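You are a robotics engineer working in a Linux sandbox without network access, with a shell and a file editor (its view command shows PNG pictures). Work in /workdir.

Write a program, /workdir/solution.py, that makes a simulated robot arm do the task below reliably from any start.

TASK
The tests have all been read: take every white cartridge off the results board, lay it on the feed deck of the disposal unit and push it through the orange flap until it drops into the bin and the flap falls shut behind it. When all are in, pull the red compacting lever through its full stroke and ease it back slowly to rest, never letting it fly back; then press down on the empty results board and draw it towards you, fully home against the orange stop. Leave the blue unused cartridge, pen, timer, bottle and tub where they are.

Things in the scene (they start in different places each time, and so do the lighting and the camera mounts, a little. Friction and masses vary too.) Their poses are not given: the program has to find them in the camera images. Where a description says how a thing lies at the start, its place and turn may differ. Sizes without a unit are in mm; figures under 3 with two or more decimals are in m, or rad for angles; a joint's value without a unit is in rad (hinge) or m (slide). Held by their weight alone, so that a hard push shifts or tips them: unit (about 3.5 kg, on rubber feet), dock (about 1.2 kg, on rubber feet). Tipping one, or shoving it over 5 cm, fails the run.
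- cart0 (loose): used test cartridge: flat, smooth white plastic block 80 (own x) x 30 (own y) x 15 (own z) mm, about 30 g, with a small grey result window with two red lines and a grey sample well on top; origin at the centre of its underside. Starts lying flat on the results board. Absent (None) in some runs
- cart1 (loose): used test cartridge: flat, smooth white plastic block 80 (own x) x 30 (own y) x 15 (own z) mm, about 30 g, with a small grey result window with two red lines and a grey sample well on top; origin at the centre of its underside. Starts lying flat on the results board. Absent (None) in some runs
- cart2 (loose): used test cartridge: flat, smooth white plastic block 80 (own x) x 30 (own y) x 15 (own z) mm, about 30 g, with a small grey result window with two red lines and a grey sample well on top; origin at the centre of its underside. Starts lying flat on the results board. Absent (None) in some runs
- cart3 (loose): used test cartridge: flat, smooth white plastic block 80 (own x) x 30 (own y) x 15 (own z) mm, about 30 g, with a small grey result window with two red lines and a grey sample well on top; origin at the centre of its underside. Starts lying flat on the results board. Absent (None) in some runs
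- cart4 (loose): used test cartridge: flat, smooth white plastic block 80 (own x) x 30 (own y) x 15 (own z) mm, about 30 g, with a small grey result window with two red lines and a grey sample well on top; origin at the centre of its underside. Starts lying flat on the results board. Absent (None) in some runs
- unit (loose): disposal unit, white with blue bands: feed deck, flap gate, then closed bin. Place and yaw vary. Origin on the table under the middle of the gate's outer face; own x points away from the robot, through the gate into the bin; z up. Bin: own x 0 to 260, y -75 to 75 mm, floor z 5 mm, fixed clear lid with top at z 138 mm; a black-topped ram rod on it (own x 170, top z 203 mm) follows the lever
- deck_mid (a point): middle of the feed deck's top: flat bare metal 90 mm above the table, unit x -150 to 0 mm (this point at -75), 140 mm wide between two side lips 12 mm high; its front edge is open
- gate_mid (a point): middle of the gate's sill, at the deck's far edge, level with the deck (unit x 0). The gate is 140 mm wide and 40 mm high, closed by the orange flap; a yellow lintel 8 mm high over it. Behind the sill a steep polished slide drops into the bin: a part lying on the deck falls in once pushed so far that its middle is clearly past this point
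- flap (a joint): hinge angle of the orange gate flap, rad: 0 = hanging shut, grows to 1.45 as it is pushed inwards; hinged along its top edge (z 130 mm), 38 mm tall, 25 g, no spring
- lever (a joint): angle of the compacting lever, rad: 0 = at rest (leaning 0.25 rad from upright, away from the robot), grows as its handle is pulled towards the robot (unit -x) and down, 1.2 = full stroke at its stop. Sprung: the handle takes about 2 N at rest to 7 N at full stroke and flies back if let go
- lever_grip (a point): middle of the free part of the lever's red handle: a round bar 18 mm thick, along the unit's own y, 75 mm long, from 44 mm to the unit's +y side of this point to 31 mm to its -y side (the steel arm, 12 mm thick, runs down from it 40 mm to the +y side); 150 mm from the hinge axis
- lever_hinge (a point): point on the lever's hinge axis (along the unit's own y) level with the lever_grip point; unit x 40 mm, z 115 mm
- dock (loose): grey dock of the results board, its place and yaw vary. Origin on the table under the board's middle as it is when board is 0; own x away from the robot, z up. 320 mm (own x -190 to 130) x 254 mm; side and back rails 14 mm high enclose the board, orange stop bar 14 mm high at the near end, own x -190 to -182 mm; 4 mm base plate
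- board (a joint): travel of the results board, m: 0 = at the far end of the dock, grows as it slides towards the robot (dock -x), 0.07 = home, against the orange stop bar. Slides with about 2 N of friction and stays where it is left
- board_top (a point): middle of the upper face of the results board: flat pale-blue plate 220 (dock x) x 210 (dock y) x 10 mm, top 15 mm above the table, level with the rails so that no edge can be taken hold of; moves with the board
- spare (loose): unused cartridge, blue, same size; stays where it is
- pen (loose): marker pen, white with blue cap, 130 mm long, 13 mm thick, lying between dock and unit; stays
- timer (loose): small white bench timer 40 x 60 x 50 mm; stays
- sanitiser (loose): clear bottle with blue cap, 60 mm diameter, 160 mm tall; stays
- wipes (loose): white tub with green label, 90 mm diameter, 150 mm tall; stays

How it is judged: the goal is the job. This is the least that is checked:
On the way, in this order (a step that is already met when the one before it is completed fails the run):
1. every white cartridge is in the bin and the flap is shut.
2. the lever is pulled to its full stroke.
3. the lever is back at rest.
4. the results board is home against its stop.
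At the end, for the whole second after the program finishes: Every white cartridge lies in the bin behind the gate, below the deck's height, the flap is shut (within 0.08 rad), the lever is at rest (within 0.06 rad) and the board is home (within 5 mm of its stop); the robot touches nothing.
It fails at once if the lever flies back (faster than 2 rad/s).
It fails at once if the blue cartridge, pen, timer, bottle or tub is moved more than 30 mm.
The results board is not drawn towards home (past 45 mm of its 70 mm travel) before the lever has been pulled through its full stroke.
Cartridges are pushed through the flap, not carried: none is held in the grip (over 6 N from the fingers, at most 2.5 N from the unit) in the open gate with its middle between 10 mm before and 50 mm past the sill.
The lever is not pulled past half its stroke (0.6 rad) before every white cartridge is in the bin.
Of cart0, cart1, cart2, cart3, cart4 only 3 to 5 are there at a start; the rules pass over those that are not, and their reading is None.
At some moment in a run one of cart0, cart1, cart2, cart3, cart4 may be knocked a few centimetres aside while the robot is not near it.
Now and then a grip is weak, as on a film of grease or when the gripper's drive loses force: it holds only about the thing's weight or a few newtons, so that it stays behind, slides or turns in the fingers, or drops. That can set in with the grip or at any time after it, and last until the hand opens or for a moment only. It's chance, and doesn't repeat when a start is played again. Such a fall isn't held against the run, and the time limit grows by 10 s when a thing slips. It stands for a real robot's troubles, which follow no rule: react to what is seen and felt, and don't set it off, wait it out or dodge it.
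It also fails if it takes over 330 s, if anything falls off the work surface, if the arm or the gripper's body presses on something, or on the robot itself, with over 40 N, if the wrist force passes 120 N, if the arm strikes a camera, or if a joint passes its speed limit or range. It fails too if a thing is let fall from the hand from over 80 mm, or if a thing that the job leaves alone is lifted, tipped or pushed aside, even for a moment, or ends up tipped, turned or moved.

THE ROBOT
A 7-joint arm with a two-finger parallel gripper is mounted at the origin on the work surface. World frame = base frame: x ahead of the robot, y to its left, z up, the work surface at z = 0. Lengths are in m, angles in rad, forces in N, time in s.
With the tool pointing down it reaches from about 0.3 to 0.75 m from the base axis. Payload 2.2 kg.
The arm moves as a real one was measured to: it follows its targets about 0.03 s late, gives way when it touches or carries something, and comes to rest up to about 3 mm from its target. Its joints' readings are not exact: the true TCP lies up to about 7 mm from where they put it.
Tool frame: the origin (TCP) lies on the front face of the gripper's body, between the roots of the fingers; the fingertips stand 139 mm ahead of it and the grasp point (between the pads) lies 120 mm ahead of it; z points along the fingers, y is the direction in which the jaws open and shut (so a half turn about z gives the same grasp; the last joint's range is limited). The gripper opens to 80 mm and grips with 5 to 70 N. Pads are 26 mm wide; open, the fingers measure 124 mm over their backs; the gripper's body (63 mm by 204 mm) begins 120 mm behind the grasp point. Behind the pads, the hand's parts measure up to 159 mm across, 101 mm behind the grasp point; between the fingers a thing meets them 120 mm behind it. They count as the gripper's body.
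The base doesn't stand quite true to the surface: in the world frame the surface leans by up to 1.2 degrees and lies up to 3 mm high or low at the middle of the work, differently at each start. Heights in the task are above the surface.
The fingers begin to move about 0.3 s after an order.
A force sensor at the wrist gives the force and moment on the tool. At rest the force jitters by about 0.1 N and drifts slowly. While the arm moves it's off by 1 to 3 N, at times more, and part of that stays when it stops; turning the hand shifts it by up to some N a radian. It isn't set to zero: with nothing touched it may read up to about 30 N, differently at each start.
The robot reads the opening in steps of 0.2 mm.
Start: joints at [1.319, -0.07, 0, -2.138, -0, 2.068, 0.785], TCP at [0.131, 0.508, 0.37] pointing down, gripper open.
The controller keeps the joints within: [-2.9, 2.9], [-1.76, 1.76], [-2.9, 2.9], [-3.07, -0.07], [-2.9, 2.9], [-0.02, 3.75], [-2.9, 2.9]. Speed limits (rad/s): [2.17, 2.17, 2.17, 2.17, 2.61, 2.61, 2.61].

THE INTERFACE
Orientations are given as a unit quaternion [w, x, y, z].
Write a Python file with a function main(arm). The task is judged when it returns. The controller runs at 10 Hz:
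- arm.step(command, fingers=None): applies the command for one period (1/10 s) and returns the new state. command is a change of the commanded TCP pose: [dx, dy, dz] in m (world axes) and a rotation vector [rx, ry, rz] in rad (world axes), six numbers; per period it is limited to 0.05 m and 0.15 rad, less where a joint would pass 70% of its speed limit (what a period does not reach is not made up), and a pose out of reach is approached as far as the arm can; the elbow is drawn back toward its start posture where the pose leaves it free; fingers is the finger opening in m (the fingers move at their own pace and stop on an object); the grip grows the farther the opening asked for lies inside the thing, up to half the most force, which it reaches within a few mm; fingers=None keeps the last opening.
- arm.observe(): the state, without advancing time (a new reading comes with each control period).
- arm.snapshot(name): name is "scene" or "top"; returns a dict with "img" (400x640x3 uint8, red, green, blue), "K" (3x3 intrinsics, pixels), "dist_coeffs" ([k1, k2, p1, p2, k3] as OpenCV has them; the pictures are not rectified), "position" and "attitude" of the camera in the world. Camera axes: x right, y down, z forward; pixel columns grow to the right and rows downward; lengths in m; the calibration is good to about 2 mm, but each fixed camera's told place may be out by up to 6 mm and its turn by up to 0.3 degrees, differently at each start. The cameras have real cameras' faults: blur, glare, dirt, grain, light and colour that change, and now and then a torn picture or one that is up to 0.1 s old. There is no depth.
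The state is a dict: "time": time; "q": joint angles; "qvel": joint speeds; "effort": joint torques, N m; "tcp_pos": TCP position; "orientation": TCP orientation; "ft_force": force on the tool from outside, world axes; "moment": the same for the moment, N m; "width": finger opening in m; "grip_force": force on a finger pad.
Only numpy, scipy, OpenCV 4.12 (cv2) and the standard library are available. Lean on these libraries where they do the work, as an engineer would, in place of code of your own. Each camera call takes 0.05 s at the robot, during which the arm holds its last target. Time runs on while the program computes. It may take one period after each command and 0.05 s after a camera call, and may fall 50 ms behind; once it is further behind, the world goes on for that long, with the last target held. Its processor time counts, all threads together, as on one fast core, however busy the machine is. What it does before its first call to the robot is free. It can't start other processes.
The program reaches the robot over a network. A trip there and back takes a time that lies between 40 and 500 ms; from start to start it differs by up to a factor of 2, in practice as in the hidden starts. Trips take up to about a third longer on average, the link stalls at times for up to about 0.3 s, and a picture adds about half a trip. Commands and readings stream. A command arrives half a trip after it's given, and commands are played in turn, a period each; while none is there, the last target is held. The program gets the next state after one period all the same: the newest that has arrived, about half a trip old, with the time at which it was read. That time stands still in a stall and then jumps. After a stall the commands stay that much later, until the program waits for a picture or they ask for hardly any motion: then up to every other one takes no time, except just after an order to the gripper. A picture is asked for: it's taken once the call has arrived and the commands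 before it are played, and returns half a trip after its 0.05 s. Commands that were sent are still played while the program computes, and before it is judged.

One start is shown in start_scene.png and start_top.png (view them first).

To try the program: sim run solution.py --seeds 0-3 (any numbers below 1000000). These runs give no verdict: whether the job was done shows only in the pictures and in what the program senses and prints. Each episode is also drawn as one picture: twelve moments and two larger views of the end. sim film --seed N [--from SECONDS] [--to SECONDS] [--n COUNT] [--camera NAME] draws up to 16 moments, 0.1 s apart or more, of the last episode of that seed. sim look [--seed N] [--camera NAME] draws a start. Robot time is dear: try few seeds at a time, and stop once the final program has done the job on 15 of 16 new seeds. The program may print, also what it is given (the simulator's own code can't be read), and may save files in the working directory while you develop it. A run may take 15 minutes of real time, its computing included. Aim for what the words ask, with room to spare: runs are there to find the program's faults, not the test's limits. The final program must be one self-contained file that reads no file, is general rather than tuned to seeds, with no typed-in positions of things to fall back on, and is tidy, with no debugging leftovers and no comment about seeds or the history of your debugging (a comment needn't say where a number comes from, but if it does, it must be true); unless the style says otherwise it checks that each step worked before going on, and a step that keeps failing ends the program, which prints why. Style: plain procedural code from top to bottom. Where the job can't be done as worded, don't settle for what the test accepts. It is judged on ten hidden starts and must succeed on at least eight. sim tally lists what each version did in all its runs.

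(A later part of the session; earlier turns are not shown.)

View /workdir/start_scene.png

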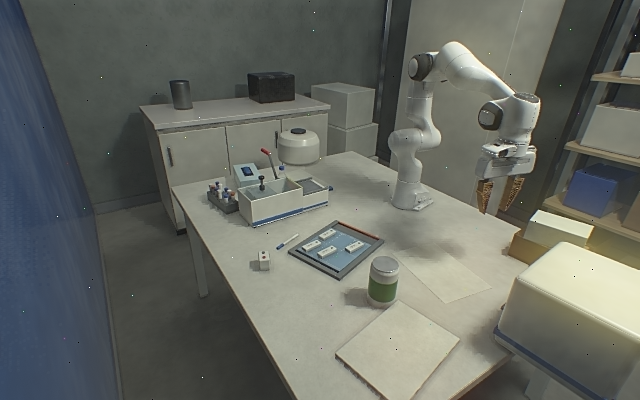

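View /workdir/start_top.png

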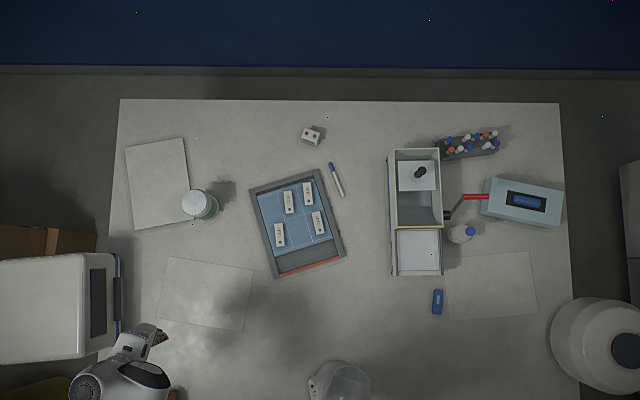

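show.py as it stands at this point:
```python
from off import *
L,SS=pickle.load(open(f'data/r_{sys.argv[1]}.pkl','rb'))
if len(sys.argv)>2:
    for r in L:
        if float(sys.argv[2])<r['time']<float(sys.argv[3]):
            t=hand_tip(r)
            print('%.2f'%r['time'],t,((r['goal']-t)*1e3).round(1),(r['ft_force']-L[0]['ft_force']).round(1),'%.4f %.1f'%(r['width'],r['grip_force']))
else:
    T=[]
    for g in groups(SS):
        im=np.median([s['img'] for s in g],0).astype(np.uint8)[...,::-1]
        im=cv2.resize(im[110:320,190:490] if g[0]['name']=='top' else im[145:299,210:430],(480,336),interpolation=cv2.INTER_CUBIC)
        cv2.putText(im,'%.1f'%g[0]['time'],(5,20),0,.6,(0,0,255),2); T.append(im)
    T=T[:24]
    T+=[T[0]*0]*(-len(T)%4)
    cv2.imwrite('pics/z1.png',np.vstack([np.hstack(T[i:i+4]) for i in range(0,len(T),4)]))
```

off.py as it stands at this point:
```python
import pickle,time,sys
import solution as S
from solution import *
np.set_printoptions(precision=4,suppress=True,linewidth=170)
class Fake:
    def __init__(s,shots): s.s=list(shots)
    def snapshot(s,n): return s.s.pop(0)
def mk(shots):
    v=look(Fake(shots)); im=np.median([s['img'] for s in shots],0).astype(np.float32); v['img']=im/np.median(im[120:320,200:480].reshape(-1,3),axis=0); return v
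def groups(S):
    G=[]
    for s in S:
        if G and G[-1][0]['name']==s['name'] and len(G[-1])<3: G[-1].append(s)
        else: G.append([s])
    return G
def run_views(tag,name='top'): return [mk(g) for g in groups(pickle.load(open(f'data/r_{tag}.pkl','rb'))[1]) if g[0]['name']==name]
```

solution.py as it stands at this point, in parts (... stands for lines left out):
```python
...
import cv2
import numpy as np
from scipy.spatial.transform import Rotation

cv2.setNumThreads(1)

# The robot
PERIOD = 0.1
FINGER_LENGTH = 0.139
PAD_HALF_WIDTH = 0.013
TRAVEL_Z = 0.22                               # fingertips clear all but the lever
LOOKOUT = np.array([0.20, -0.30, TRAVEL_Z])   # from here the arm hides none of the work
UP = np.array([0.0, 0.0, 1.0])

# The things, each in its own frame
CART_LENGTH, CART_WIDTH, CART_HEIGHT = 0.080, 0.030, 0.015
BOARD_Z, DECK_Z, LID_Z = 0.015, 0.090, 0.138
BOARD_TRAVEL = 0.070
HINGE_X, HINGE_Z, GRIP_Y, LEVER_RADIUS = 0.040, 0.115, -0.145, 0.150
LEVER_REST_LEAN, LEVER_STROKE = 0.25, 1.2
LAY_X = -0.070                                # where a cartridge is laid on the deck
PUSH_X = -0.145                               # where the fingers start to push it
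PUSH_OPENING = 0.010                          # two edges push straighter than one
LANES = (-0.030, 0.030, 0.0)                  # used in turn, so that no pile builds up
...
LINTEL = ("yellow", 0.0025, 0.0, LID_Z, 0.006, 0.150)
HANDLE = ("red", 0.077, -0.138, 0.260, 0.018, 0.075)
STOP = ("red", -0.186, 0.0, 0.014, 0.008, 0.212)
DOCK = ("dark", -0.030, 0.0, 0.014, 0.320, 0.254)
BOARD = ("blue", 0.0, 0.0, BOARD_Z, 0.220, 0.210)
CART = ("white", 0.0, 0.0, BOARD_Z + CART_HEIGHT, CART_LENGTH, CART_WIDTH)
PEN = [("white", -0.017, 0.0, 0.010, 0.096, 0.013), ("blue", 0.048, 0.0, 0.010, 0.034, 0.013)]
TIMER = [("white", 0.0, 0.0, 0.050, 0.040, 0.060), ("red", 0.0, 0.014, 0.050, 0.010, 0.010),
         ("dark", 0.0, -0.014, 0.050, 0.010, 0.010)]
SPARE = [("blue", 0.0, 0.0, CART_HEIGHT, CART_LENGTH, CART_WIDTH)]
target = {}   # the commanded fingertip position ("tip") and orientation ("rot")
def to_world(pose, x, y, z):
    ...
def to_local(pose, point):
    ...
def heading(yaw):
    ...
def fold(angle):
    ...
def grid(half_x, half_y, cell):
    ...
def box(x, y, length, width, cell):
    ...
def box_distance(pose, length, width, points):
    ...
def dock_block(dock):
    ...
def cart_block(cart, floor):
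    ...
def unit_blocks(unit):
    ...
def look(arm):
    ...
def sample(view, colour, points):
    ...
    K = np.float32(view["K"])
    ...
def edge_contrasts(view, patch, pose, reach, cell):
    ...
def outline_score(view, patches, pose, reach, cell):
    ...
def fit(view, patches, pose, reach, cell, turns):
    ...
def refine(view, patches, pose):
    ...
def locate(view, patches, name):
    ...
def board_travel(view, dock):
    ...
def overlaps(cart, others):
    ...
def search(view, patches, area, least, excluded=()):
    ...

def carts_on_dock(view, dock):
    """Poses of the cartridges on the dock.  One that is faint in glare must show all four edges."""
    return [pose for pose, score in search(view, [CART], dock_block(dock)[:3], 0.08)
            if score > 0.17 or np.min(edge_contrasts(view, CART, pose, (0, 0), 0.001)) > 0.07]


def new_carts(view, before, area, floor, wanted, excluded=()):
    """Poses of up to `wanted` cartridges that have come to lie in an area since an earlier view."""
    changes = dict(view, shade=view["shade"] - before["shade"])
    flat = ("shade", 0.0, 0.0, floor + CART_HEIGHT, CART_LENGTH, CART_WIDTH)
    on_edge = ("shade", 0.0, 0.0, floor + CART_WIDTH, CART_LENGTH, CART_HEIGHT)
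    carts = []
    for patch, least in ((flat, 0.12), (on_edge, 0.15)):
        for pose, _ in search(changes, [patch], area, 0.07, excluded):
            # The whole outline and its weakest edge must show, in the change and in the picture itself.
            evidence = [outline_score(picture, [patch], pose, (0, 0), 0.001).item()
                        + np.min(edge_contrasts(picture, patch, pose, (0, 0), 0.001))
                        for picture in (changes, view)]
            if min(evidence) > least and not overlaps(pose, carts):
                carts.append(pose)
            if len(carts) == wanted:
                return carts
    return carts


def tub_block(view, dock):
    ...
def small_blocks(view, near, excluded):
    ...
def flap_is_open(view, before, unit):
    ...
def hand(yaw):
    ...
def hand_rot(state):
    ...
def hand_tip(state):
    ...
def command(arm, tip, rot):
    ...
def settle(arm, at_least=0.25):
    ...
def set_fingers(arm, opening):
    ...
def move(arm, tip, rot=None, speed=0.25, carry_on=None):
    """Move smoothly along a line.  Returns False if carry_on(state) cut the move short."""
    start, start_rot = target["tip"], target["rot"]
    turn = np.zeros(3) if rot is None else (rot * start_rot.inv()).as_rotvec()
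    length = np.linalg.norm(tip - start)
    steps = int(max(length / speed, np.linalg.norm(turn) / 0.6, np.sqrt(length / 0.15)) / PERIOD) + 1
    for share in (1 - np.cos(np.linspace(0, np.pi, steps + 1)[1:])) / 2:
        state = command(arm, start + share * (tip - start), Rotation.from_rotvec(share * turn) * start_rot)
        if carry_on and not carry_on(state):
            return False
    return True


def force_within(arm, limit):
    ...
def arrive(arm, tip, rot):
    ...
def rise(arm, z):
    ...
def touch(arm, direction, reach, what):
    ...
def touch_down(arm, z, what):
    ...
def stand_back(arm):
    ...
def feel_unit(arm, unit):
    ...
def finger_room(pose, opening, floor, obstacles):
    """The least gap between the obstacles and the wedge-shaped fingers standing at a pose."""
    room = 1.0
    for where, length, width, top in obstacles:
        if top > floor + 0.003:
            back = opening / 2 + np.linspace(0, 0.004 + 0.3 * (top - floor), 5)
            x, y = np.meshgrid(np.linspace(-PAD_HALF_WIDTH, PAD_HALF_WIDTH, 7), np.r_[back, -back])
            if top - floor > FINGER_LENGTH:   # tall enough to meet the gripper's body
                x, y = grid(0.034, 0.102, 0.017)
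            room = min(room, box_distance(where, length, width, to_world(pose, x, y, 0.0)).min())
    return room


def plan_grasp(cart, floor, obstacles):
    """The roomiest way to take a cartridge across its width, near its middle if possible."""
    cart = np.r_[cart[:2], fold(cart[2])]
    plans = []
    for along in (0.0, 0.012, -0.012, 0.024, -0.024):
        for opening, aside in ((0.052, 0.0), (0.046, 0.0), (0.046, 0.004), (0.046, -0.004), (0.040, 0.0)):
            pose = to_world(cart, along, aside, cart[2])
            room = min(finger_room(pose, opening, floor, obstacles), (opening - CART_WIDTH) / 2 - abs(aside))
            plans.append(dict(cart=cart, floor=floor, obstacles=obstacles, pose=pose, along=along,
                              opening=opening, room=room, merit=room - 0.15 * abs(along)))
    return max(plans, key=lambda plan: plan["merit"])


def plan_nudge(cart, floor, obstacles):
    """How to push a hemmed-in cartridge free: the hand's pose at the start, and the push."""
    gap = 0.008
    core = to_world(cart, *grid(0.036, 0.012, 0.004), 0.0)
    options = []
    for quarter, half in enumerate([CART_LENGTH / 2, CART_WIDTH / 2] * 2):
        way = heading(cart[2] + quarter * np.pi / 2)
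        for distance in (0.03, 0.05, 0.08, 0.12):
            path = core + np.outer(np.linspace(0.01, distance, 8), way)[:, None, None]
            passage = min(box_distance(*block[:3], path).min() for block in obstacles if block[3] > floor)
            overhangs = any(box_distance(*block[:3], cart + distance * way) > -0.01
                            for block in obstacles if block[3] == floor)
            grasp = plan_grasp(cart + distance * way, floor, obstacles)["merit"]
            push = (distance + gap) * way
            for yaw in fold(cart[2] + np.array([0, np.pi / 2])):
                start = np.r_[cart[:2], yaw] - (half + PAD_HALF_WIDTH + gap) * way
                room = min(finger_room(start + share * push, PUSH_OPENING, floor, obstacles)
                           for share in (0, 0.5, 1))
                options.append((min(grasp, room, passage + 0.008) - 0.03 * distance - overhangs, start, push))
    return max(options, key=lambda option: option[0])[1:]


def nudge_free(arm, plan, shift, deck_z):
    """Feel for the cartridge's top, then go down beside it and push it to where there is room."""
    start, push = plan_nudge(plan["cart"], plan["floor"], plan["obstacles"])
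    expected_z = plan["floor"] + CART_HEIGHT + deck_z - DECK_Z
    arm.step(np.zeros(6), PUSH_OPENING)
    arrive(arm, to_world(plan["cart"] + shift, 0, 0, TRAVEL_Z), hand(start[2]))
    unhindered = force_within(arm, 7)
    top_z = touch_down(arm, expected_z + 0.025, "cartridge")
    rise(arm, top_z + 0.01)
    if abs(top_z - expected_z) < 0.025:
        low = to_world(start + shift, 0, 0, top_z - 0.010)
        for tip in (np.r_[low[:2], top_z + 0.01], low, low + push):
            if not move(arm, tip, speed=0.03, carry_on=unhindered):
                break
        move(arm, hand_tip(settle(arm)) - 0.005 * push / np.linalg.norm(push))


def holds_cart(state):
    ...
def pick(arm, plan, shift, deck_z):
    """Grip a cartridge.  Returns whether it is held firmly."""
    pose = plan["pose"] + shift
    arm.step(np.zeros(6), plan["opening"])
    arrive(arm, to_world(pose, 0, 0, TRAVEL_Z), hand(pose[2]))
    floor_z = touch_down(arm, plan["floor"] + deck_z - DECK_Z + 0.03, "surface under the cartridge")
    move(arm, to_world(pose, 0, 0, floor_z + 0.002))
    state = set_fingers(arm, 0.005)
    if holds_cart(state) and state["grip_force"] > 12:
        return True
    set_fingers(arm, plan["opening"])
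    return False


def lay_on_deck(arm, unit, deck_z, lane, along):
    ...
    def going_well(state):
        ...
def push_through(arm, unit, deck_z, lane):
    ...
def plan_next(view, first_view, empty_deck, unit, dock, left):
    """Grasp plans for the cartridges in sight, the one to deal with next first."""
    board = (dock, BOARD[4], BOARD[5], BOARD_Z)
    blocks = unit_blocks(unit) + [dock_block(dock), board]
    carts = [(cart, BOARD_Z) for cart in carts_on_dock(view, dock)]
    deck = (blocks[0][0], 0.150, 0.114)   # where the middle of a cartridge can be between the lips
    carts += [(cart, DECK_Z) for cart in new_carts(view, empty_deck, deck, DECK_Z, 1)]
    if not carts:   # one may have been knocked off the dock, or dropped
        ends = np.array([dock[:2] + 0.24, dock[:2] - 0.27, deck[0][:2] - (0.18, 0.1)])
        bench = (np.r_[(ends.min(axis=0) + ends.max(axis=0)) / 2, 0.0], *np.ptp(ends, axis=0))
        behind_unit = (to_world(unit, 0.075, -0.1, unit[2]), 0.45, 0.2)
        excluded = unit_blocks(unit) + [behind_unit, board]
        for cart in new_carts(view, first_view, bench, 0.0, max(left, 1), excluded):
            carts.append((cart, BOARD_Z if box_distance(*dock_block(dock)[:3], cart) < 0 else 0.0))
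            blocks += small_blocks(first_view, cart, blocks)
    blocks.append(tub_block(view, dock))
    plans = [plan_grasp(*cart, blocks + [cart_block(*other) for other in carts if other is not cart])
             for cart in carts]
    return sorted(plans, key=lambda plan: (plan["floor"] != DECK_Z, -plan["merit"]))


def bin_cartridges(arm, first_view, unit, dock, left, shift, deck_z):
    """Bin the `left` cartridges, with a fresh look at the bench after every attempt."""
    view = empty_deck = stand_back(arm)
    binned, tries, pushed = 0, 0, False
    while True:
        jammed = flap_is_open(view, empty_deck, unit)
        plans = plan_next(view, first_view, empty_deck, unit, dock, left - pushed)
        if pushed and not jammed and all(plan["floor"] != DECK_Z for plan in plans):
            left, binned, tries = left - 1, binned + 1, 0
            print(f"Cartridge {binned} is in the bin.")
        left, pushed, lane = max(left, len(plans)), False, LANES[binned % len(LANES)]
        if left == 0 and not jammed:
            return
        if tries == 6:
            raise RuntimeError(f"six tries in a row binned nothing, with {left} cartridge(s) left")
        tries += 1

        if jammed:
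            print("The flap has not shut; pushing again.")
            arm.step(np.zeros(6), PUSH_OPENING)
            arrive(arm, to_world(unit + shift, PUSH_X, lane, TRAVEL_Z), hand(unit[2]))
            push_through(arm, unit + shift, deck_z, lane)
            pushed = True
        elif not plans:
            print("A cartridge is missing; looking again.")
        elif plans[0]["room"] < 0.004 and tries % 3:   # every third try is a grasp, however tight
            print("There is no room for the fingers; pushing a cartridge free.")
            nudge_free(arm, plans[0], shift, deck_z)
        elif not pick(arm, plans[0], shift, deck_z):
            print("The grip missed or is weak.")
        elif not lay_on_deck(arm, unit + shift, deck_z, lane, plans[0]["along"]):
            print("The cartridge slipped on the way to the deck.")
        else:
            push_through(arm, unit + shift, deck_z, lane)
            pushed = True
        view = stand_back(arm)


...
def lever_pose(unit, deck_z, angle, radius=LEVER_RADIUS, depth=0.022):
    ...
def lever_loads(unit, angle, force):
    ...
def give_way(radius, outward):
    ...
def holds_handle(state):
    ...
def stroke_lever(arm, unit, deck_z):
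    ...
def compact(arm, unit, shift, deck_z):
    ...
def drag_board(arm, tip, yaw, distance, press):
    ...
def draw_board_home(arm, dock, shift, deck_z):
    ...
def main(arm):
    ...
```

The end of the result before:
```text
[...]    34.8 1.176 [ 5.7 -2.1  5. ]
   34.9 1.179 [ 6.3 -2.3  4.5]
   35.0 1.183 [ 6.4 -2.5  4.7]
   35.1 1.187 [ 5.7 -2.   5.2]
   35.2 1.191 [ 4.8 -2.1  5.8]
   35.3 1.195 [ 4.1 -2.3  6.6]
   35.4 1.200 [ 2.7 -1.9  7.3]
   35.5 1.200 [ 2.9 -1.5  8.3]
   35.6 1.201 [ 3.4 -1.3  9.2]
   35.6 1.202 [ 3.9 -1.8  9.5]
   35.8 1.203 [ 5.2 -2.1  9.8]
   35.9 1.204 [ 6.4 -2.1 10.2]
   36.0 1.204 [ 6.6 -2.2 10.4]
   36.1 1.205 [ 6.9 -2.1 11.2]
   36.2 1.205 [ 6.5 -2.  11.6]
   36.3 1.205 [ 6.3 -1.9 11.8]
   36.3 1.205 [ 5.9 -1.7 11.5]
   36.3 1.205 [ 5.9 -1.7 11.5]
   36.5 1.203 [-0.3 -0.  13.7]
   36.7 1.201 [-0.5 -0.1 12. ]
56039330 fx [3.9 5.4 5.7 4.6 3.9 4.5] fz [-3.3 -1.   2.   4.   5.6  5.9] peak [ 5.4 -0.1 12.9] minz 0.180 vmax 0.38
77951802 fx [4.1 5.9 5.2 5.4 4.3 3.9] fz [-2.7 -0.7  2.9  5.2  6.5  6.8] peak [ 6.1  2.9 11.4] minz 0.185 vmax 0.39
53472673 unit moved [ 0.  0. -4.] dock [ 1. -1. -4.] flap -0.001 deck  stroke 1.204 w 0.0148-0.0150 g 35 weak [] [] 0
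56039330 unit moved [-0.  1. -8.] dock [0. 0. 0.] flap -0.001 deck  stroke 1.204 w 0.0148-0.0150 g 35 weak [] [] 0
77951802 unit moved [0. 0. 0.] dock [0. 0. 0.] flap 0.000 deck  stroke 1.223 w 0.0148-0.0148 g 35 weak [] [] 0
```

```bash
cd /workdir; sed -i 's/set_fingers(arm, 0.012)   # a moderate.*/set_fingers(arm, 0.005)/' solution.py; md5sum solution.py; sim run solution.py --seeds 200-207 > f1.txt; grep -v "is in the bin\|printed" f1.txt
```

```text
7ba1eb5072a69530874da51dd77a5039  solution.py
seed 200: ran (161.8 s, 2.93 s of it while the program computed)
  peaks (forces smoothed over 0.04 s; joint_speed as a share of its limit): {'wrist_N': 15.86, 'joint_speed': 0.49}
    3 cartridges are on the board.
    The cartridge slipped on the way to the deck.
    Done: cartridges binned, lever pulled and eased back, board home.
seed 201: ran (242.44 s, 5.45 s of it while the program computed)
  peaks (forces smoothed over 0.04 s; joint_speed as a share of its limit): {'wrist_N': 16.07, 'joint_speed': 0.47}
    5 cartridges are on the board.
    There is no room for the fingers; pushing a cartridge free.
    Done: cartridges binned, lever pulled and eased back, board home.
seed 202: ran (141.26 s, 11.0 s of it while the program computed)
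  peaks (forces smoothed over 0.04 s; joint_speed as a share of its limit): {'wrist_N': 11.21, 'joint_speed': 0.74}
    3 cartridges are on the board.
    A cartridge is missing; looking again.
    A cartridge is missing; looking again.
    A cartridge is missing; looking again.
    There is no room for the fingers; pushing a cartridge free.
    There is no room for the fingers; pushing a cartridge free.
    The grip missed or is weak.
    Stopped: six tries in a row binned nothing, with 1 cartridge(s) left.
seed 203: ran (175.98 s, 3.62 s of it while the program computed)
  peaks (forces smoothed over 0.04 s; joint_speed as a share of its limit): {'wrist_N': 14.97, 'joint_speed': 0.57}
    4 cartridges are on the board.
    Done: cartridges binned, lever pulled and eased back, board home.
seed 204: ran (217.1 s, 4.23 s of it while the program computed)
  peaks (forces smoothed over 0.04 s; joint_speed as a share of its limit): {'wrist_N': 15.0, 'joint_speed': 0.43}
    5 cartridges are on the board.
    The grip missed or is weak.
    Done: cartridges binned, lever pulled and eased back, board home.
seed 205: ran (217.55 s, 3.88 s of it while the program computed)
  peaks (forces smoothed over 0.04 s; joint_speed as a share of its limit): {'wrist_N': 14.01, 'joint_speed': 0.48}
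    5 cartridges are on the board.
    The cartridge slipped on the way to the deck.
    Done: cartridges binned, lever pulled and eased back, board home.
seed 206: ran (143.62 s, 2.95 s of it while the program computed)
  peaks (forces smoothed over 0.04 s; joint_speed as a share of its limit): {'wrist_N': 14.06, 'joint_speed': 0.44}
    3 cartridges are on the board.
    Done: cartridges binned, lever pulled and eased back, board home.
seed 207: ran (212.97 s, 4.28 s of it while the program computed)
  peaks (forces smoothed over 0.04 s; joint_speed as a share of its limit): {'wrist_N': 15.41, 'joint_speed': 0.51}
    5 cartridges are on the board.
    The grip missed or is weak.
    Done: cartridges binned, lever pulled and eased back, board home.
seed 200 drawn, picture: /workdir/pics/film_60_200.png
seed 201 drawn, picture: /workdir/pics/film_60_201.png
seed 202 drawn, picture: /workdir/pics/film_60_202.png
seed 203 drawn, picture: /workdir/pics/film_60_203.png
seed 204 drawn, picture: /workdir/pics/film_60_204.png
seed 205 drawn, picture: /workdir/pics/film_60_205.png
seed 206 drawn, picture: /workdir/pics/film_60_206.png
seed 207 drawn, picture: /workdir/pics/film_60_207.png
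8 run
```

View /workdir/pics/film_60_202.png

```bash
cd /workdir; cat solution.py > dev.py; sed -n '/^_pn=/,$p' inj.py >> dev.py; cat log.py >> dev.py; sim run dev.py --seeds 202 | tee a3.txt; python3 show.py $(grep ' log ' a3.txt | awk '{print $2}')
```

View /workdir/pics/z1.png

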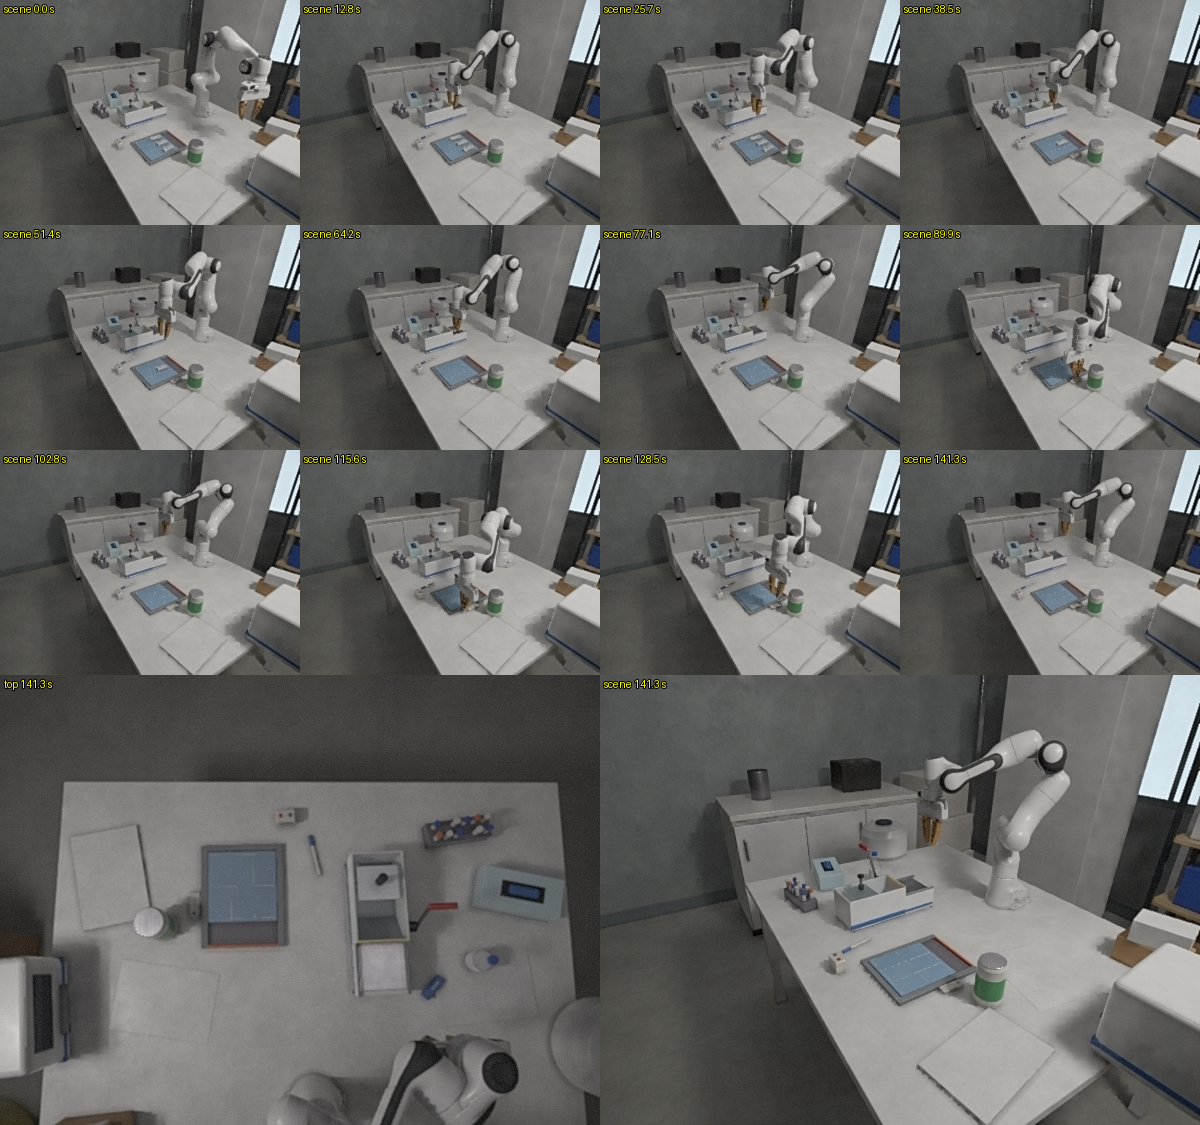

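```text
seed 202: ran (185.37 s, 10.54 s of it while the program computed)
  peaks (forces smoothed over 0.04 s; joint_speed as a share of its limit): {'wrist_N': 11.64, 'joint_speed': 0.75}
  printed:
    3 cartridges are on the board.
       plans [(array([ 0.153,  0.33 , -0.156]), 0.015, 0.011)] 3
       plans [(array([ 0.148,  0.403, -0.02 ]), 0.015, 0.011)] 1
    Cartridge 1 is in the bin.
       plans [(array([0.142, 0.548, 0.038]), 0.0, -0.01)] 1
    Cartridge 2 is in the bin.
    There is no room for the fingers; pushing a cartridge free.
       plans [(array([0.173, 0.547, 0.02 ]), 0.0, -0.009)] 1
    There is no room for the fingers; pushing a cartridge free.
       plans [(array([0.149, 0.548, 0.038]), 0.0, -0.009)] 1
    The grip missed or is weak.
       plans [(array([0.148, 0.548, 0.038]), 0.0, -0.009)] 1
    There is no room for the fingers; pushing a cartridge free.
       plans [(array([0.177, 0.55 , 0.08 ]), 0.0, -0.007)] 1
    There is no room for the fingers; pushing a cartridge free.
       plans [(array([0.298, 0.555, 0.02 ]), 0.0, 0.001)] 1
    Stopped: the hand cannot reach [0.723 0.385 0.22 ].
    log 78906144
seed 202 drawn, picture: /workdir/pics/film_61_202.png
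1 run
```

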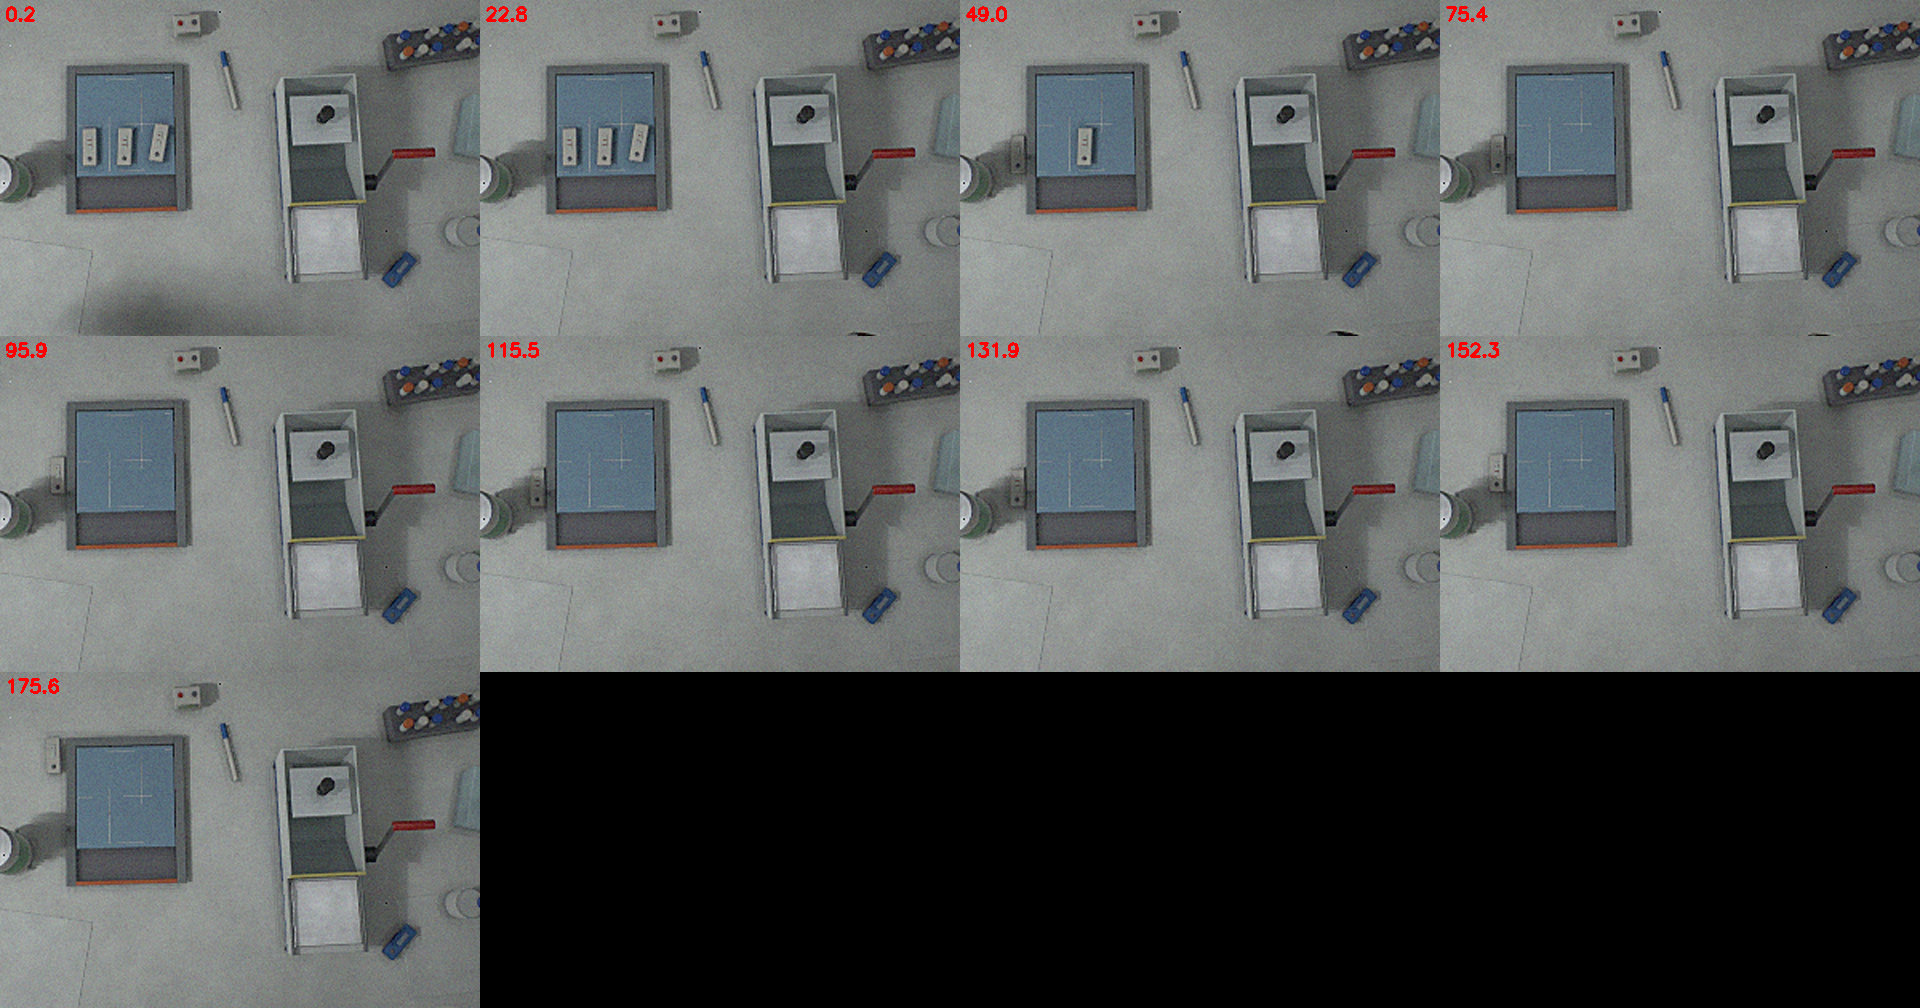

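```bash
cd /workdir; cp data/r_78906144.pkl data/r_k78906144.pkl; python3 - <<'E'
s=open('solution.py').read()
def rep(a,b):
    global s
    assert s.count(a)==1,a
    s=s.replace(a,b)
def between(a,b,new):
    global s
    i=s.index(a); j=s.index(b,i) if b else len(s)
    s=s[:i]+new+s[j:]
between('def plan_nudge','def nudge_free','''def possible_nudges(cart):
    """Pushes on a cartridge: the pose of the fingers behind it, their motion, and where it ends up.

    A slanting push on an end takes that end along and so swings it away from a wall.
    """
    gap = 0.008
    for quarter, size in enumerate([CART_LENGTH, CART_WIDTH] * 2):
        way, left = heading(cart[2] + quarter * np.pi / 2), heading(cart[2] + (quarter + 1) * np.pi / 2)
        start = cart - (size / 2 + PAD_HALF_WIDTH + gap) * way
        for distance in (0.03, 0.05, 0.08, 0.12):
            for aside in (0.0, 0.032, -0.032) if size == CART_LENGTH else (0.0,):
                end = cart + distance * way + aside / 2 * left
                end[2] -= np.arcsin(aside / CART_LENGTH)
                yield start, (distance + gap) * (way + aside / distance * left), end


def plan_nudge(cart, floor, obstacles):
    """The best way to push a hemmed-in cartridge free: the hand's pose at the start, and its motion."""
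    core = (*grid(0.036, 0.012, 0.004), 0.0)
    options = []
    for start, push, end in possible_nudges(cart):
        path = np.linspace(to_world(cart, *core), to_world(end, *core), 8)[1:]
        passage = min(box_distance(*block[:3], path).min() for block in obstacles if block[3] > floor)
        overhangs = any(box_distance(*block[:3], end) > -0.01 for block in obstacles if block[3] == floor)
        too_far = max(np.hypot(*start[:2]), np.hypot(*end[:2])) > REACH
        outcome = min(plan_grasp(end, floor, obstacles)["merit"], passage + 0.008)
        cost = 0.02 * np.linalg.norm(push) + overhangs + too_far
        for yaw in fold(cart[2] + np.array([0, np.pi / 2])):
            pose = np.r_[start[:2], yaw]
            room = min(finger_room(pose + share * push, PUSH_OPENING, floor, obstacles) for share in (0, 0.5, 1))
            options.append((outcome + 2 * min(room, 0.006) - cost, pose, push))
    return max(options, key=lambda option: option[0])[1:]


''')
rep('TRAVEL_Z = 0.22 ','REACH = 0.75\nTRAVEL_Z = 0.22 ')
rep('np.linalg.norm(turn) / 0.6','np.linalg.norm(turn) / 0.5')
rep('tries == 6','tries == 8'); rep('six tries','eight tries')
open('solution.py','w').write(s)
E
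cat > v15.py <<'E'
from off import *
for t,idx in (('k78906144',(3,4,5,6,7)),('n74802153',(4,7,8)),('n45739683',(5,)),('k61027308',(5,))):
    V=run_views(t); u=locate(V[0],[LINTEL,HANDLE],''); k=locate(V[0],[STOP,DOCK],'')
    for i in idx:
        v=V[i]; P=plan_next(v,V[0],V[1],u,k,2)
        if not P: print(t,i,'none'); continue
        p=P[-1]; t0=time.process_time(); st,pu=plan_nudge(p['cart'],p['floor'],p['obstacles']); dt=time.process_time()-t0
        pa=('shade',0,0,p['floor']+.015,.08,.03); ch=dict(v,shade=v['shade']-V[0]['shade'])
        print(t,i,np.round(to_local(k,p['cart']),3),round(p['room'],3),'start',np.round(to_local(p['cart'],st),3),round(st[2],2),'push',np.round(to_local((0,0,p['cart'][2]),pu),3),'%.1fs'%dt,[np.ravel(edge_contrasts(w,pa,p['cart'],(0,0),.001)).round(2) for w in (ch,v)])
E
python3 v15.py
```

```text
k78906144 3 [-0.061  0.146] -0.01 start [ 0.061 -0.   ] -1.53 push [-0.128  0.   ] 0.9s [array([0.18, 0.21, 0.14, 0.28], dtype=float32), array([0.21, 0.23, 0.15, 0.32], dtype=float32)]
k78906144 4 [-0.03   0.145] -0.009 start [-0.061  0.   ] -1.55 push [ 0.038 -0.   ] 0.9s [array([0.15, 0.17, 0.09, 0.5 ], dtype=float32), array([0.2 , 0.21, 0.08, 0.48], dtype=float32)]
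k78906144 5 [-0.054  0.146] -0.009 start [-0.061 -0.   ] -1.53 push [0.038 0.   ] 0.9s [array([0.07, 0.08, 0.07, 0.37], dtype=float32), array([0.08, 0.1 , 0.08, 0.39], dtype=float32)]
k78906144 6 [-0.055  0.146] -0.009 start [-0.061 -0.   ] -1.53 push [0.038 0.   ] 1.0s [array([0.07, 0.13, 0.06, 0.3 ], dtype=float32), array([0.1 , 0.15, 0.07, 0.34], dtype=float32)]
k78906144 7 [-0.026  0.148] -0.007 start [-0.061  0.   ] -1.49 push [0.038 0.   ] 0.9s [array([0.08, 0.22, 0.08, 0.45], dtype=float32), array([0.08, 0.25, 0.08, 0.47], dtype=float32)]
n74802153 4 [-0.044  0.008] -0.009 start [-0.061 -0.   ] -0.04 push [0.088 0.035] 0.8s [array([0.28, 0.08, 0.41, 0.37], dtype=float32), array([0.34, 0.28, 0.33, 0.45], dtype=float32)]
n74802153 7 [-0.05  -0.165] -0.025 start [ 0.061 -0.   ] 1.43 push [-0.088  0.   ] 1.0s [array([0.08, 0.16, 0.19, 0.28], dtype=float32), array([0.09, 0.18, 0.22, 0.32], dtype=float32)]
n74802153 8 [-0.126 -0.157] 0.001 start [ 0.061 -0.   ] 1.47 push [-0.128  0.   ] 1.0s [array([0.07, 0.17, 0.14, 0.18], dtype=float32), array([0.03, 0.15, 0.16, 0.22], dtype=float32)]
n45739683 5 [-0.068 -0.261] -0.024 start [ 0.061 -0.   ] 1.51 push [-0.128  0.   ] 0.9s [array([0.13, 0.23, 0.31, 0.25], dtype=float32), array([0.14, 0.18, 0.16, 0.28], dtype=float32)]
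k61027308 5 [-0.06  -0.156] 0.0 start [-0.061 -0.   ] -0.53 push [ 0.088 -0.035] 1.1s [array([0.25, 0.53, 0.37, 0.32], dtype=float32), array([0.24, 0.54, 0.39, 0.33], dtype=float32)]
```

```bash
cd /workdir; python3 - <<'E'
s=open('solution.py').read()
def rep(a,b):
    global s
    assert s.count(a)==1,a
    s=s.replace(a,b)
rep('''            back = opening / 2 + np.linspace(0, 0.004 + 0.3 * (top - floor), 5)
''','''            back = opening / 2 + np.linspace(0, min(0.004 + 0.3 * (top - floor), 0.04), 5)
''')
rep('''            if top - floor > FINGER_LENGTH:   # tall enough to meet the gripper's body
                x, y = grid(0.034, 0.102, 0.017)
''','''            if top - floor > FINGER_LENGTH + 0.015:   # meets the gripper's body even with the hand rolled
                x, y = grid(*BODY_HALF_SIZE, 0.017)
''')
rep('REACH = 0.75','BODY_HALF_SIZE = (0.034, 0.102)\nREACH = 0.75')
rep('def plan_grasp','''def roll_to_clear(pose, floor, obstacles):
    """A roll about the cartridge's length that lifts the gripper's body over a tall neighbour, or 0."""
    body = to_world(pose, *grid(*BODY_HALF_SIZE, 0.017), 0.0)
    for where, length, width, top in obstacles:
        if top - floor > FINGER_LENGTH - 0.002 and box_distance(where, length, width, body).min() < 0.01:
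            return np.copysign(0.18, to_local(pose, where)[1])
    return 0.0


def plan_grasp''')
rep('''    arrive(arm, to_world(pose, 0, 0, TRAVEL_Z), hand(pose[2]))
''','''    roll = roll_to_clear(plan["pose"], plan["floor"], plan["obstacles"])
    arrive(arm, to_world(pose, 0, 0, TRAVEL_Z), Rotation.from_rotvec(roll * heading(pose[2])) * hand(pose[2]))
''')
rep('floor_z + 0.002))','floor_z + (0.001 if roll else 0.002)))')
rep('def new_carts(view, before, area, floor, wanted, excluded=()):','def new_carts(view, before, area, floor, missing=0, excluded=()):')
rep('''"""Poses of up to `wanted` cartridges that have come to lie in an area since an earlier view."""''','''"""Poses of cartridges that have come to lie in an area since an earlier view.

    Gives as many as are `missing` at most.  With none missing, gives one if the evidence is clear.
    """''')
rep('((flat, 0.12), (on_edge, 0.15))','((flat, 0.09 if missing else 0.13), (on_edge, 0.15))')
rep('len(carts) == wanted','len(carts) == max(missing, 1)')
rep('deck, DECK_Z, 1)]','deck, DECK_Z)]'); rep('max(left, 1), excluded','left, excluded')
open('solution.py','w').write(s)
E
python3 v15.py | cut -c1-100;  cat solution.py > dev.py; sed -n '/^_pn=/,$p' inj.py >> dev.py; cat log.py >> dev.py; echo "TRACE='pick nudge_free roll_to_clear'" >> dev.py; sim run dev.py --seeds 202,23 | tee a3.txt; python3 show.py 78906144
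```

View /workdir/pics/z1.png

```text
k78906144 3 [-0.061  0.146] -0.009 start [ 0.061 -0.   ] -1.53 push [-0.128  0.   ] 0.9s [array([0.1
k78906144 4 [-0.03   0.145] -0.009 start [-0.061  0.   ] -1.55 push [0.038 0.041] 0.9s [array([0.15,
k78906144 5 [-0.054  0.146] -0.008 start [ 0.061 -0.   ] -1.53 push [-0.038  0.   ] 0.8s [array([0.0
k78906144 6 [-0.055  0.146] -0.009 start [ 0.061 -0.   ] -1.53 push [-0.038  0.   ] 0.9s [array([0.0
k78906144 7 [-0.026  0.148] -0.007 start [-0.061  0.   ] -1.49 push [0.038 0.041] 0.9s [array([0.08,
n74802153 4 [-0.044  0.008] -0.009 start [-0.061 -0.   ] -0.04 push [0.088 0.035] 0.8s [array([0.28,
n74802153 7 [-0.05  -0.165] -0.025 start [ 0.061 -0.   ] 1.43 push [-0.088  0.   ] 0.9s [array([0.08
n74802153 8 [-0.126 -0.157] 0.001 start [ 0.061 -0.   ] 1.47 push [-0.128  0.   ] 0.9s [array([0.07,
n45739683 5 [-0.068 -0.261] -0.024 start [ 0.061 -0.   ] 1.51 push [-0.128  0.   ] 0.8s [array([0.13
k61027308 5 [-0.06  -0.156] 0.0 start [-0.061 -0.   ] -0.53 push [ 0.088 -0.035] 1.0s [array([0.25, 
seed 202: ran (173.22 s, 6.65 s of it while the program computed)
  peaks (forces smoothed over 0.04 s; joint_speed as a share of its limit): {'wrist_N': 13.62, 'joint_speed': 0.71}
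  printed:
    3 cartridges are on the board.
       plans [(array([ 0.153,  0.33 , -0.156]), 0.015, 0.011)] 3
    22.9 roll_to_clear 0.0 
    31.4 pick True along 0.00 open 0.052 room 0.0110
       plans [(array([ 0.148,  0.403, -0.02 ]), 0.015, 0.011)] 1
    Cartridge 1 is in the bin.
    48.9 roll_to_clear 0.0 
    57.8 pick True along 0.00 open 0.052 room 0.0110
       plans [(array([0.145, 0.547, 0.096]), 0.0, -0.011)] 1
    Cartridge 2 is in the bin.
    There is no room for the fingers; pushing a cartridge free.
    93.1 nudge_free None 
       plans [(array([0.028, 0.567, 0.236]), 0.0, 0.004)] 1
    100.0 roll_to_clear 0.18 
    108.6 pick True along -0.02 open 0.040 room 0.0042
       plans [] 0
    Cartridge 3 is in the bin.
    Done: cartridges binned, lever pulled and eased back, board home.
    log 78906144
seed 23: ran (169.31 s, 5.55 s of it while the program computed)
  peaks (forces smoothed over 0.04 s; joint_speed as a share of its limit): {'wrist_N': 16.79, 'joint_speed': 0.49}
  printed:
    3 cartridges are on the board.
       plans [(array([ 0.145,  0.353, -0.393]), 0.015, 0.011)] 3
    23.5 roll_to_clear 0.0 
    32.2 pick True along 0.00 open 0.052 room 0.0110
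       plans [(array([ 0.079,  0.445, -0.609]), 0.015, 0.011)] 1
    Cartridge 1 is in the bin.
    50.4 roll_to_clear 0.0 
    59.7 pick True along 0.00 open 0.052 room 0.0110
       plans [(array([-0.003,  0.232, -0.531]), 0.0, 0.0)] 1
    Cartridge 2 is in the bin.
    There is no room for the fingers; pushing a cartridge free.
    90.6 nudge_free None 
       plans [(array([ 0.016,  0.22 , -0.058]), 0.0, 0.008)] 1
    95.9 roll_to_clear 0.0 
    104.8 pick True along -0.02 open 0.046 room 0.0080
       plans [] 0
    Cartridge 3 is in the bin.
    Done: cartridges binned, lever pulled and eased back, board home.
    log 61027308
seed 23 drawn, picture: /workdir/pics/film_63_23.png
seed 202 drawn, picture: /workdir/pics/film_63_202.png
2 run
```

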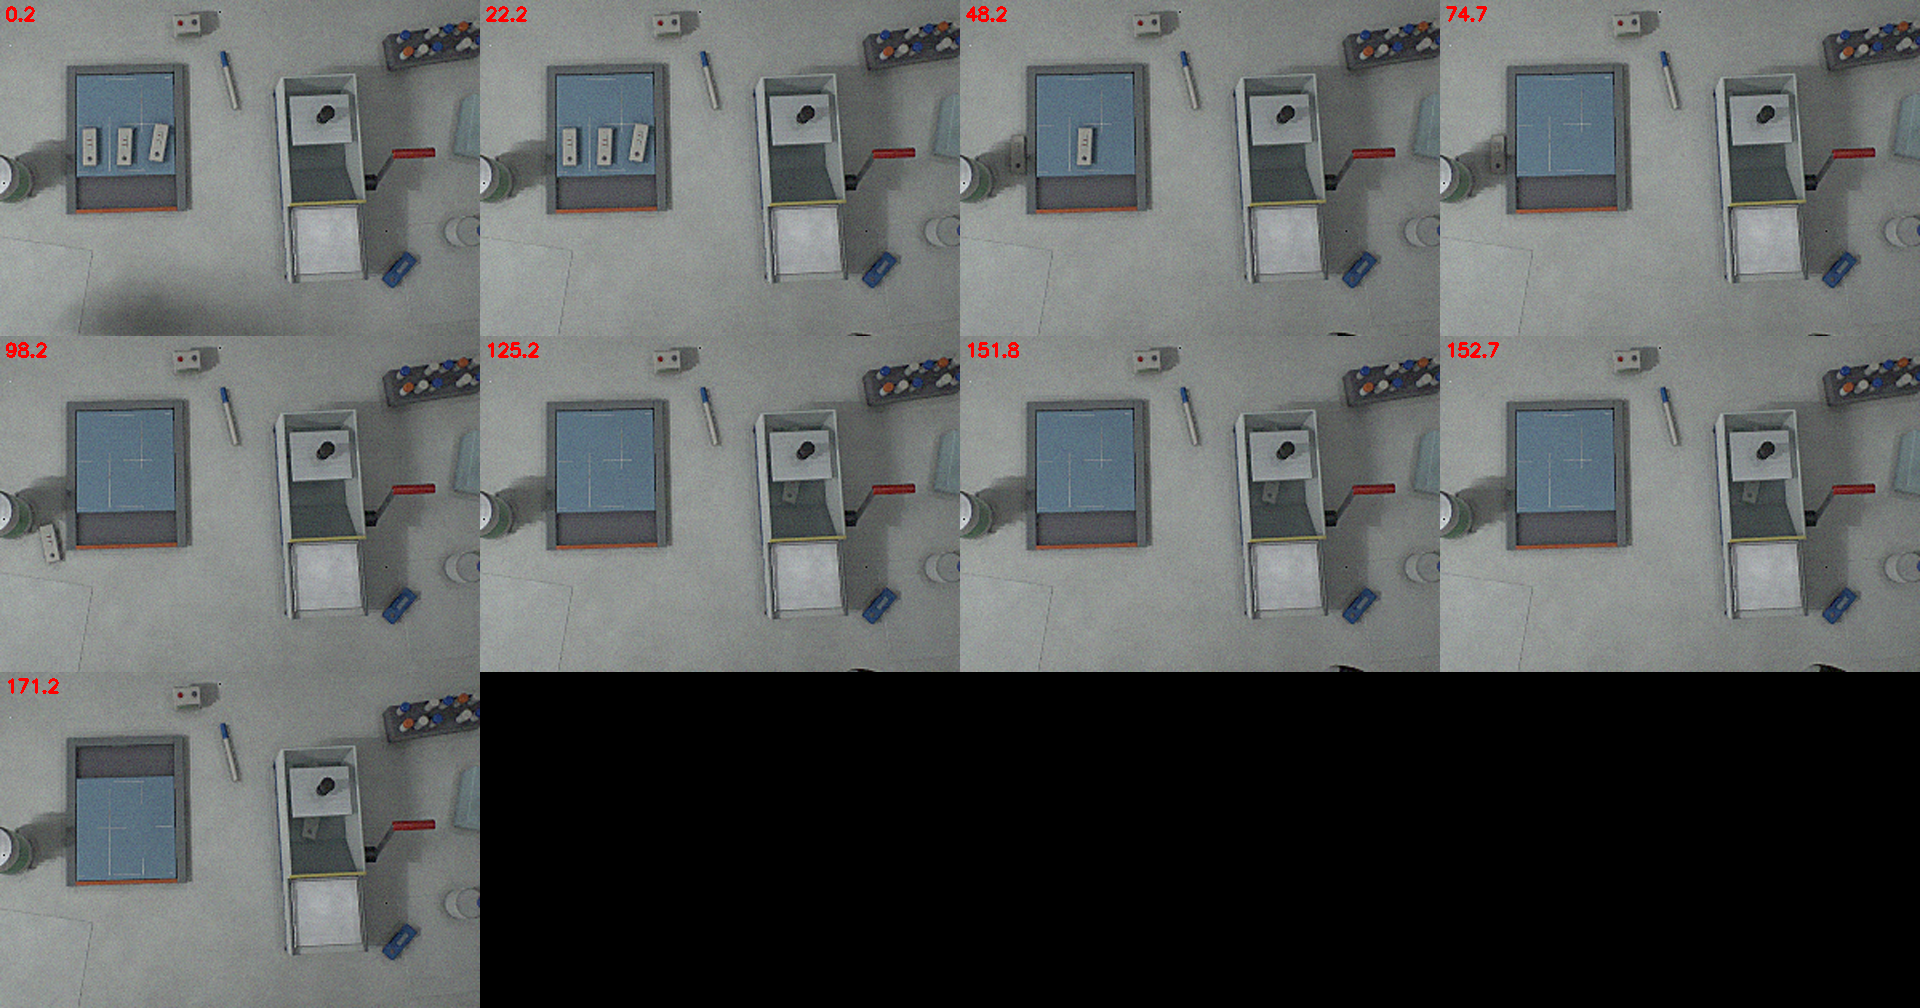

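```bash
cd /workdir; sed -i 's/for distance in (0.03, 0.05, 0.08, 0.12):/for distance in (0.03, 0.05, 0.08, 0.12, 0.17):/' solution.py; python3 v15.py | cut -c1-85; awk 'length>116' solution.py; md5sum solution.py; sim run solution.py --seeds 300-307 > f1.txt; grep -v "is in the bin\|printed\|drawn" f1.txt
```

```text
k78906144 3 [-0.061  0.146] -0.009 start [ 0.061 -0.   ] -1.53 push [-0.178  0.034] 1
k78906144 4 [-0.03   0.145] -0.009 start [-0.061  0.   ] -1.55 push [0.038 0.041] 1.0
k78906144 5 [-0.054  0.146] -0.008 start [ 0.061 -0.   ] -1.53 push [-0.178  0.034] 1
k78906144 6 [-0.055  0.146] -0.009 start [ 0.061 -0.   ] -1.53 push [-0.178  0.034] 1
k78906144 7 [-0.026  0.148] -0.007 start [-0.061  0.   ] -1.49 push [0.038 0.041] 1.1
n74802153 4 [-0.044  0.008] -0.009 start [-0.061 -0.   ] -0.04 push [0.088 0.035] 1.1
n74802153 7 [-0.05  -0.165] -0.025 start [ 0.061 -0.   ] 1.43 push [-0.178  0.   ] 1.
n74802153 8 [-0.126 -0.157] 0.001 start [ 0.061 -0.   ] 1.47 push [-0.128  0.   ] 1.1
n45739683 5 [-0.068 -0.261] -0.024 start [ 0.061 -0.   ] 1.51 push [-0.128  0.   ] 1.
k61027308 5 [-0.06  -0.156] 0.0 start [-0.061 -0.   ] -0.53 push [ 0.088 -0.035] 1.1s
c0d3b2fb37790ea1b5e3f8e68c7c6110  solution.py
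seed 300: ran (146.68 s, 2.95 s of it while the program computed)
  peaks (forces smoothed over 0.04 s; joint_speed as a share of its limit): {'wrist_N': 13.97, 'joint_speed': 0.41}
    3 cartridges are on the board.
    Done: cartridges binned, lever pulled and eased back, board home.
seed 301: ran (147.13 s, 2.79 s of it while the program computed)
  peaks (forces smoothed over 0.04 s; joint_speed as a share of its limit): {'wrist_N': 14.08, 'joint_speed': 0.42}
    3 cartridges are on the board.
    Done: cartridges binned, lever pulled and eased back, board home.
seed 302: ran (147.51 s, 3.02 s of it while the program computed)
  peaks (forces smoothed over 0.04 s; joint_speed as a share of its limit): {'wrist_N': 13.75, 'joint_speed': 0.5}
    3 cartridges are on the board.
    Done: cartridges binned, lever pulled and eased back, board home.
seed 303: ran (169.84 s, 3.38 s of it while the program computed)
  peaks (forces smoothed over 0.04 s; joint_speed as a share of its limit): {'wrist_N': 12.78, 'joint_speed': 0.39}
    4 cartridges are on the board.
    Done: cartridges binned, lever pulled and eased back, board home.
seed 304: ran (148.43 s, 3.26 s of it while the program computed)
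  peaks (forces smoothed over 0.04 s; joint_speed as a share of its limit): {'wrist_N': 14.18, 'joint_speed': 0.57}
    3 cartridges are on the board.
    Done: cartridges binned, lever pulled and eased back, board home.
seed 305: ran (144.96 s, 3.06 s of it while the program computed)
  peaks (forces smoothed over 0.04 s; joint_speed as a share of its limit): {'wrist_N': 12.78, 'joint_speed': 0.41}
    3 cartridges are on the board.
    Done: cartridges binned, lever pulled and eased back, board home.
seed 306: ran (202.59 s, 4.03 s of it while the program computed)
  peaks (forces smoothed over 0.04 s; joint_speed as a share of its limit): {'wrist_N': 14.51, 'joint_speed': 0.42}
    5 cartridges are on the board.
    Done: cartridges binned, lever pulled and eased back, board home.
seed 307: ran (199.37 s, 4.1 s of it while the program computed)
  peaks (forces smoothed over 0.04 s; joint_speed as a share of its limit): {'wrist_N': 13.94, 'joint_speed': 0.42}
    5 cartridges are on the board.
    Done: cartridges binned, lever pulled and eased back, board home.
8 run
```

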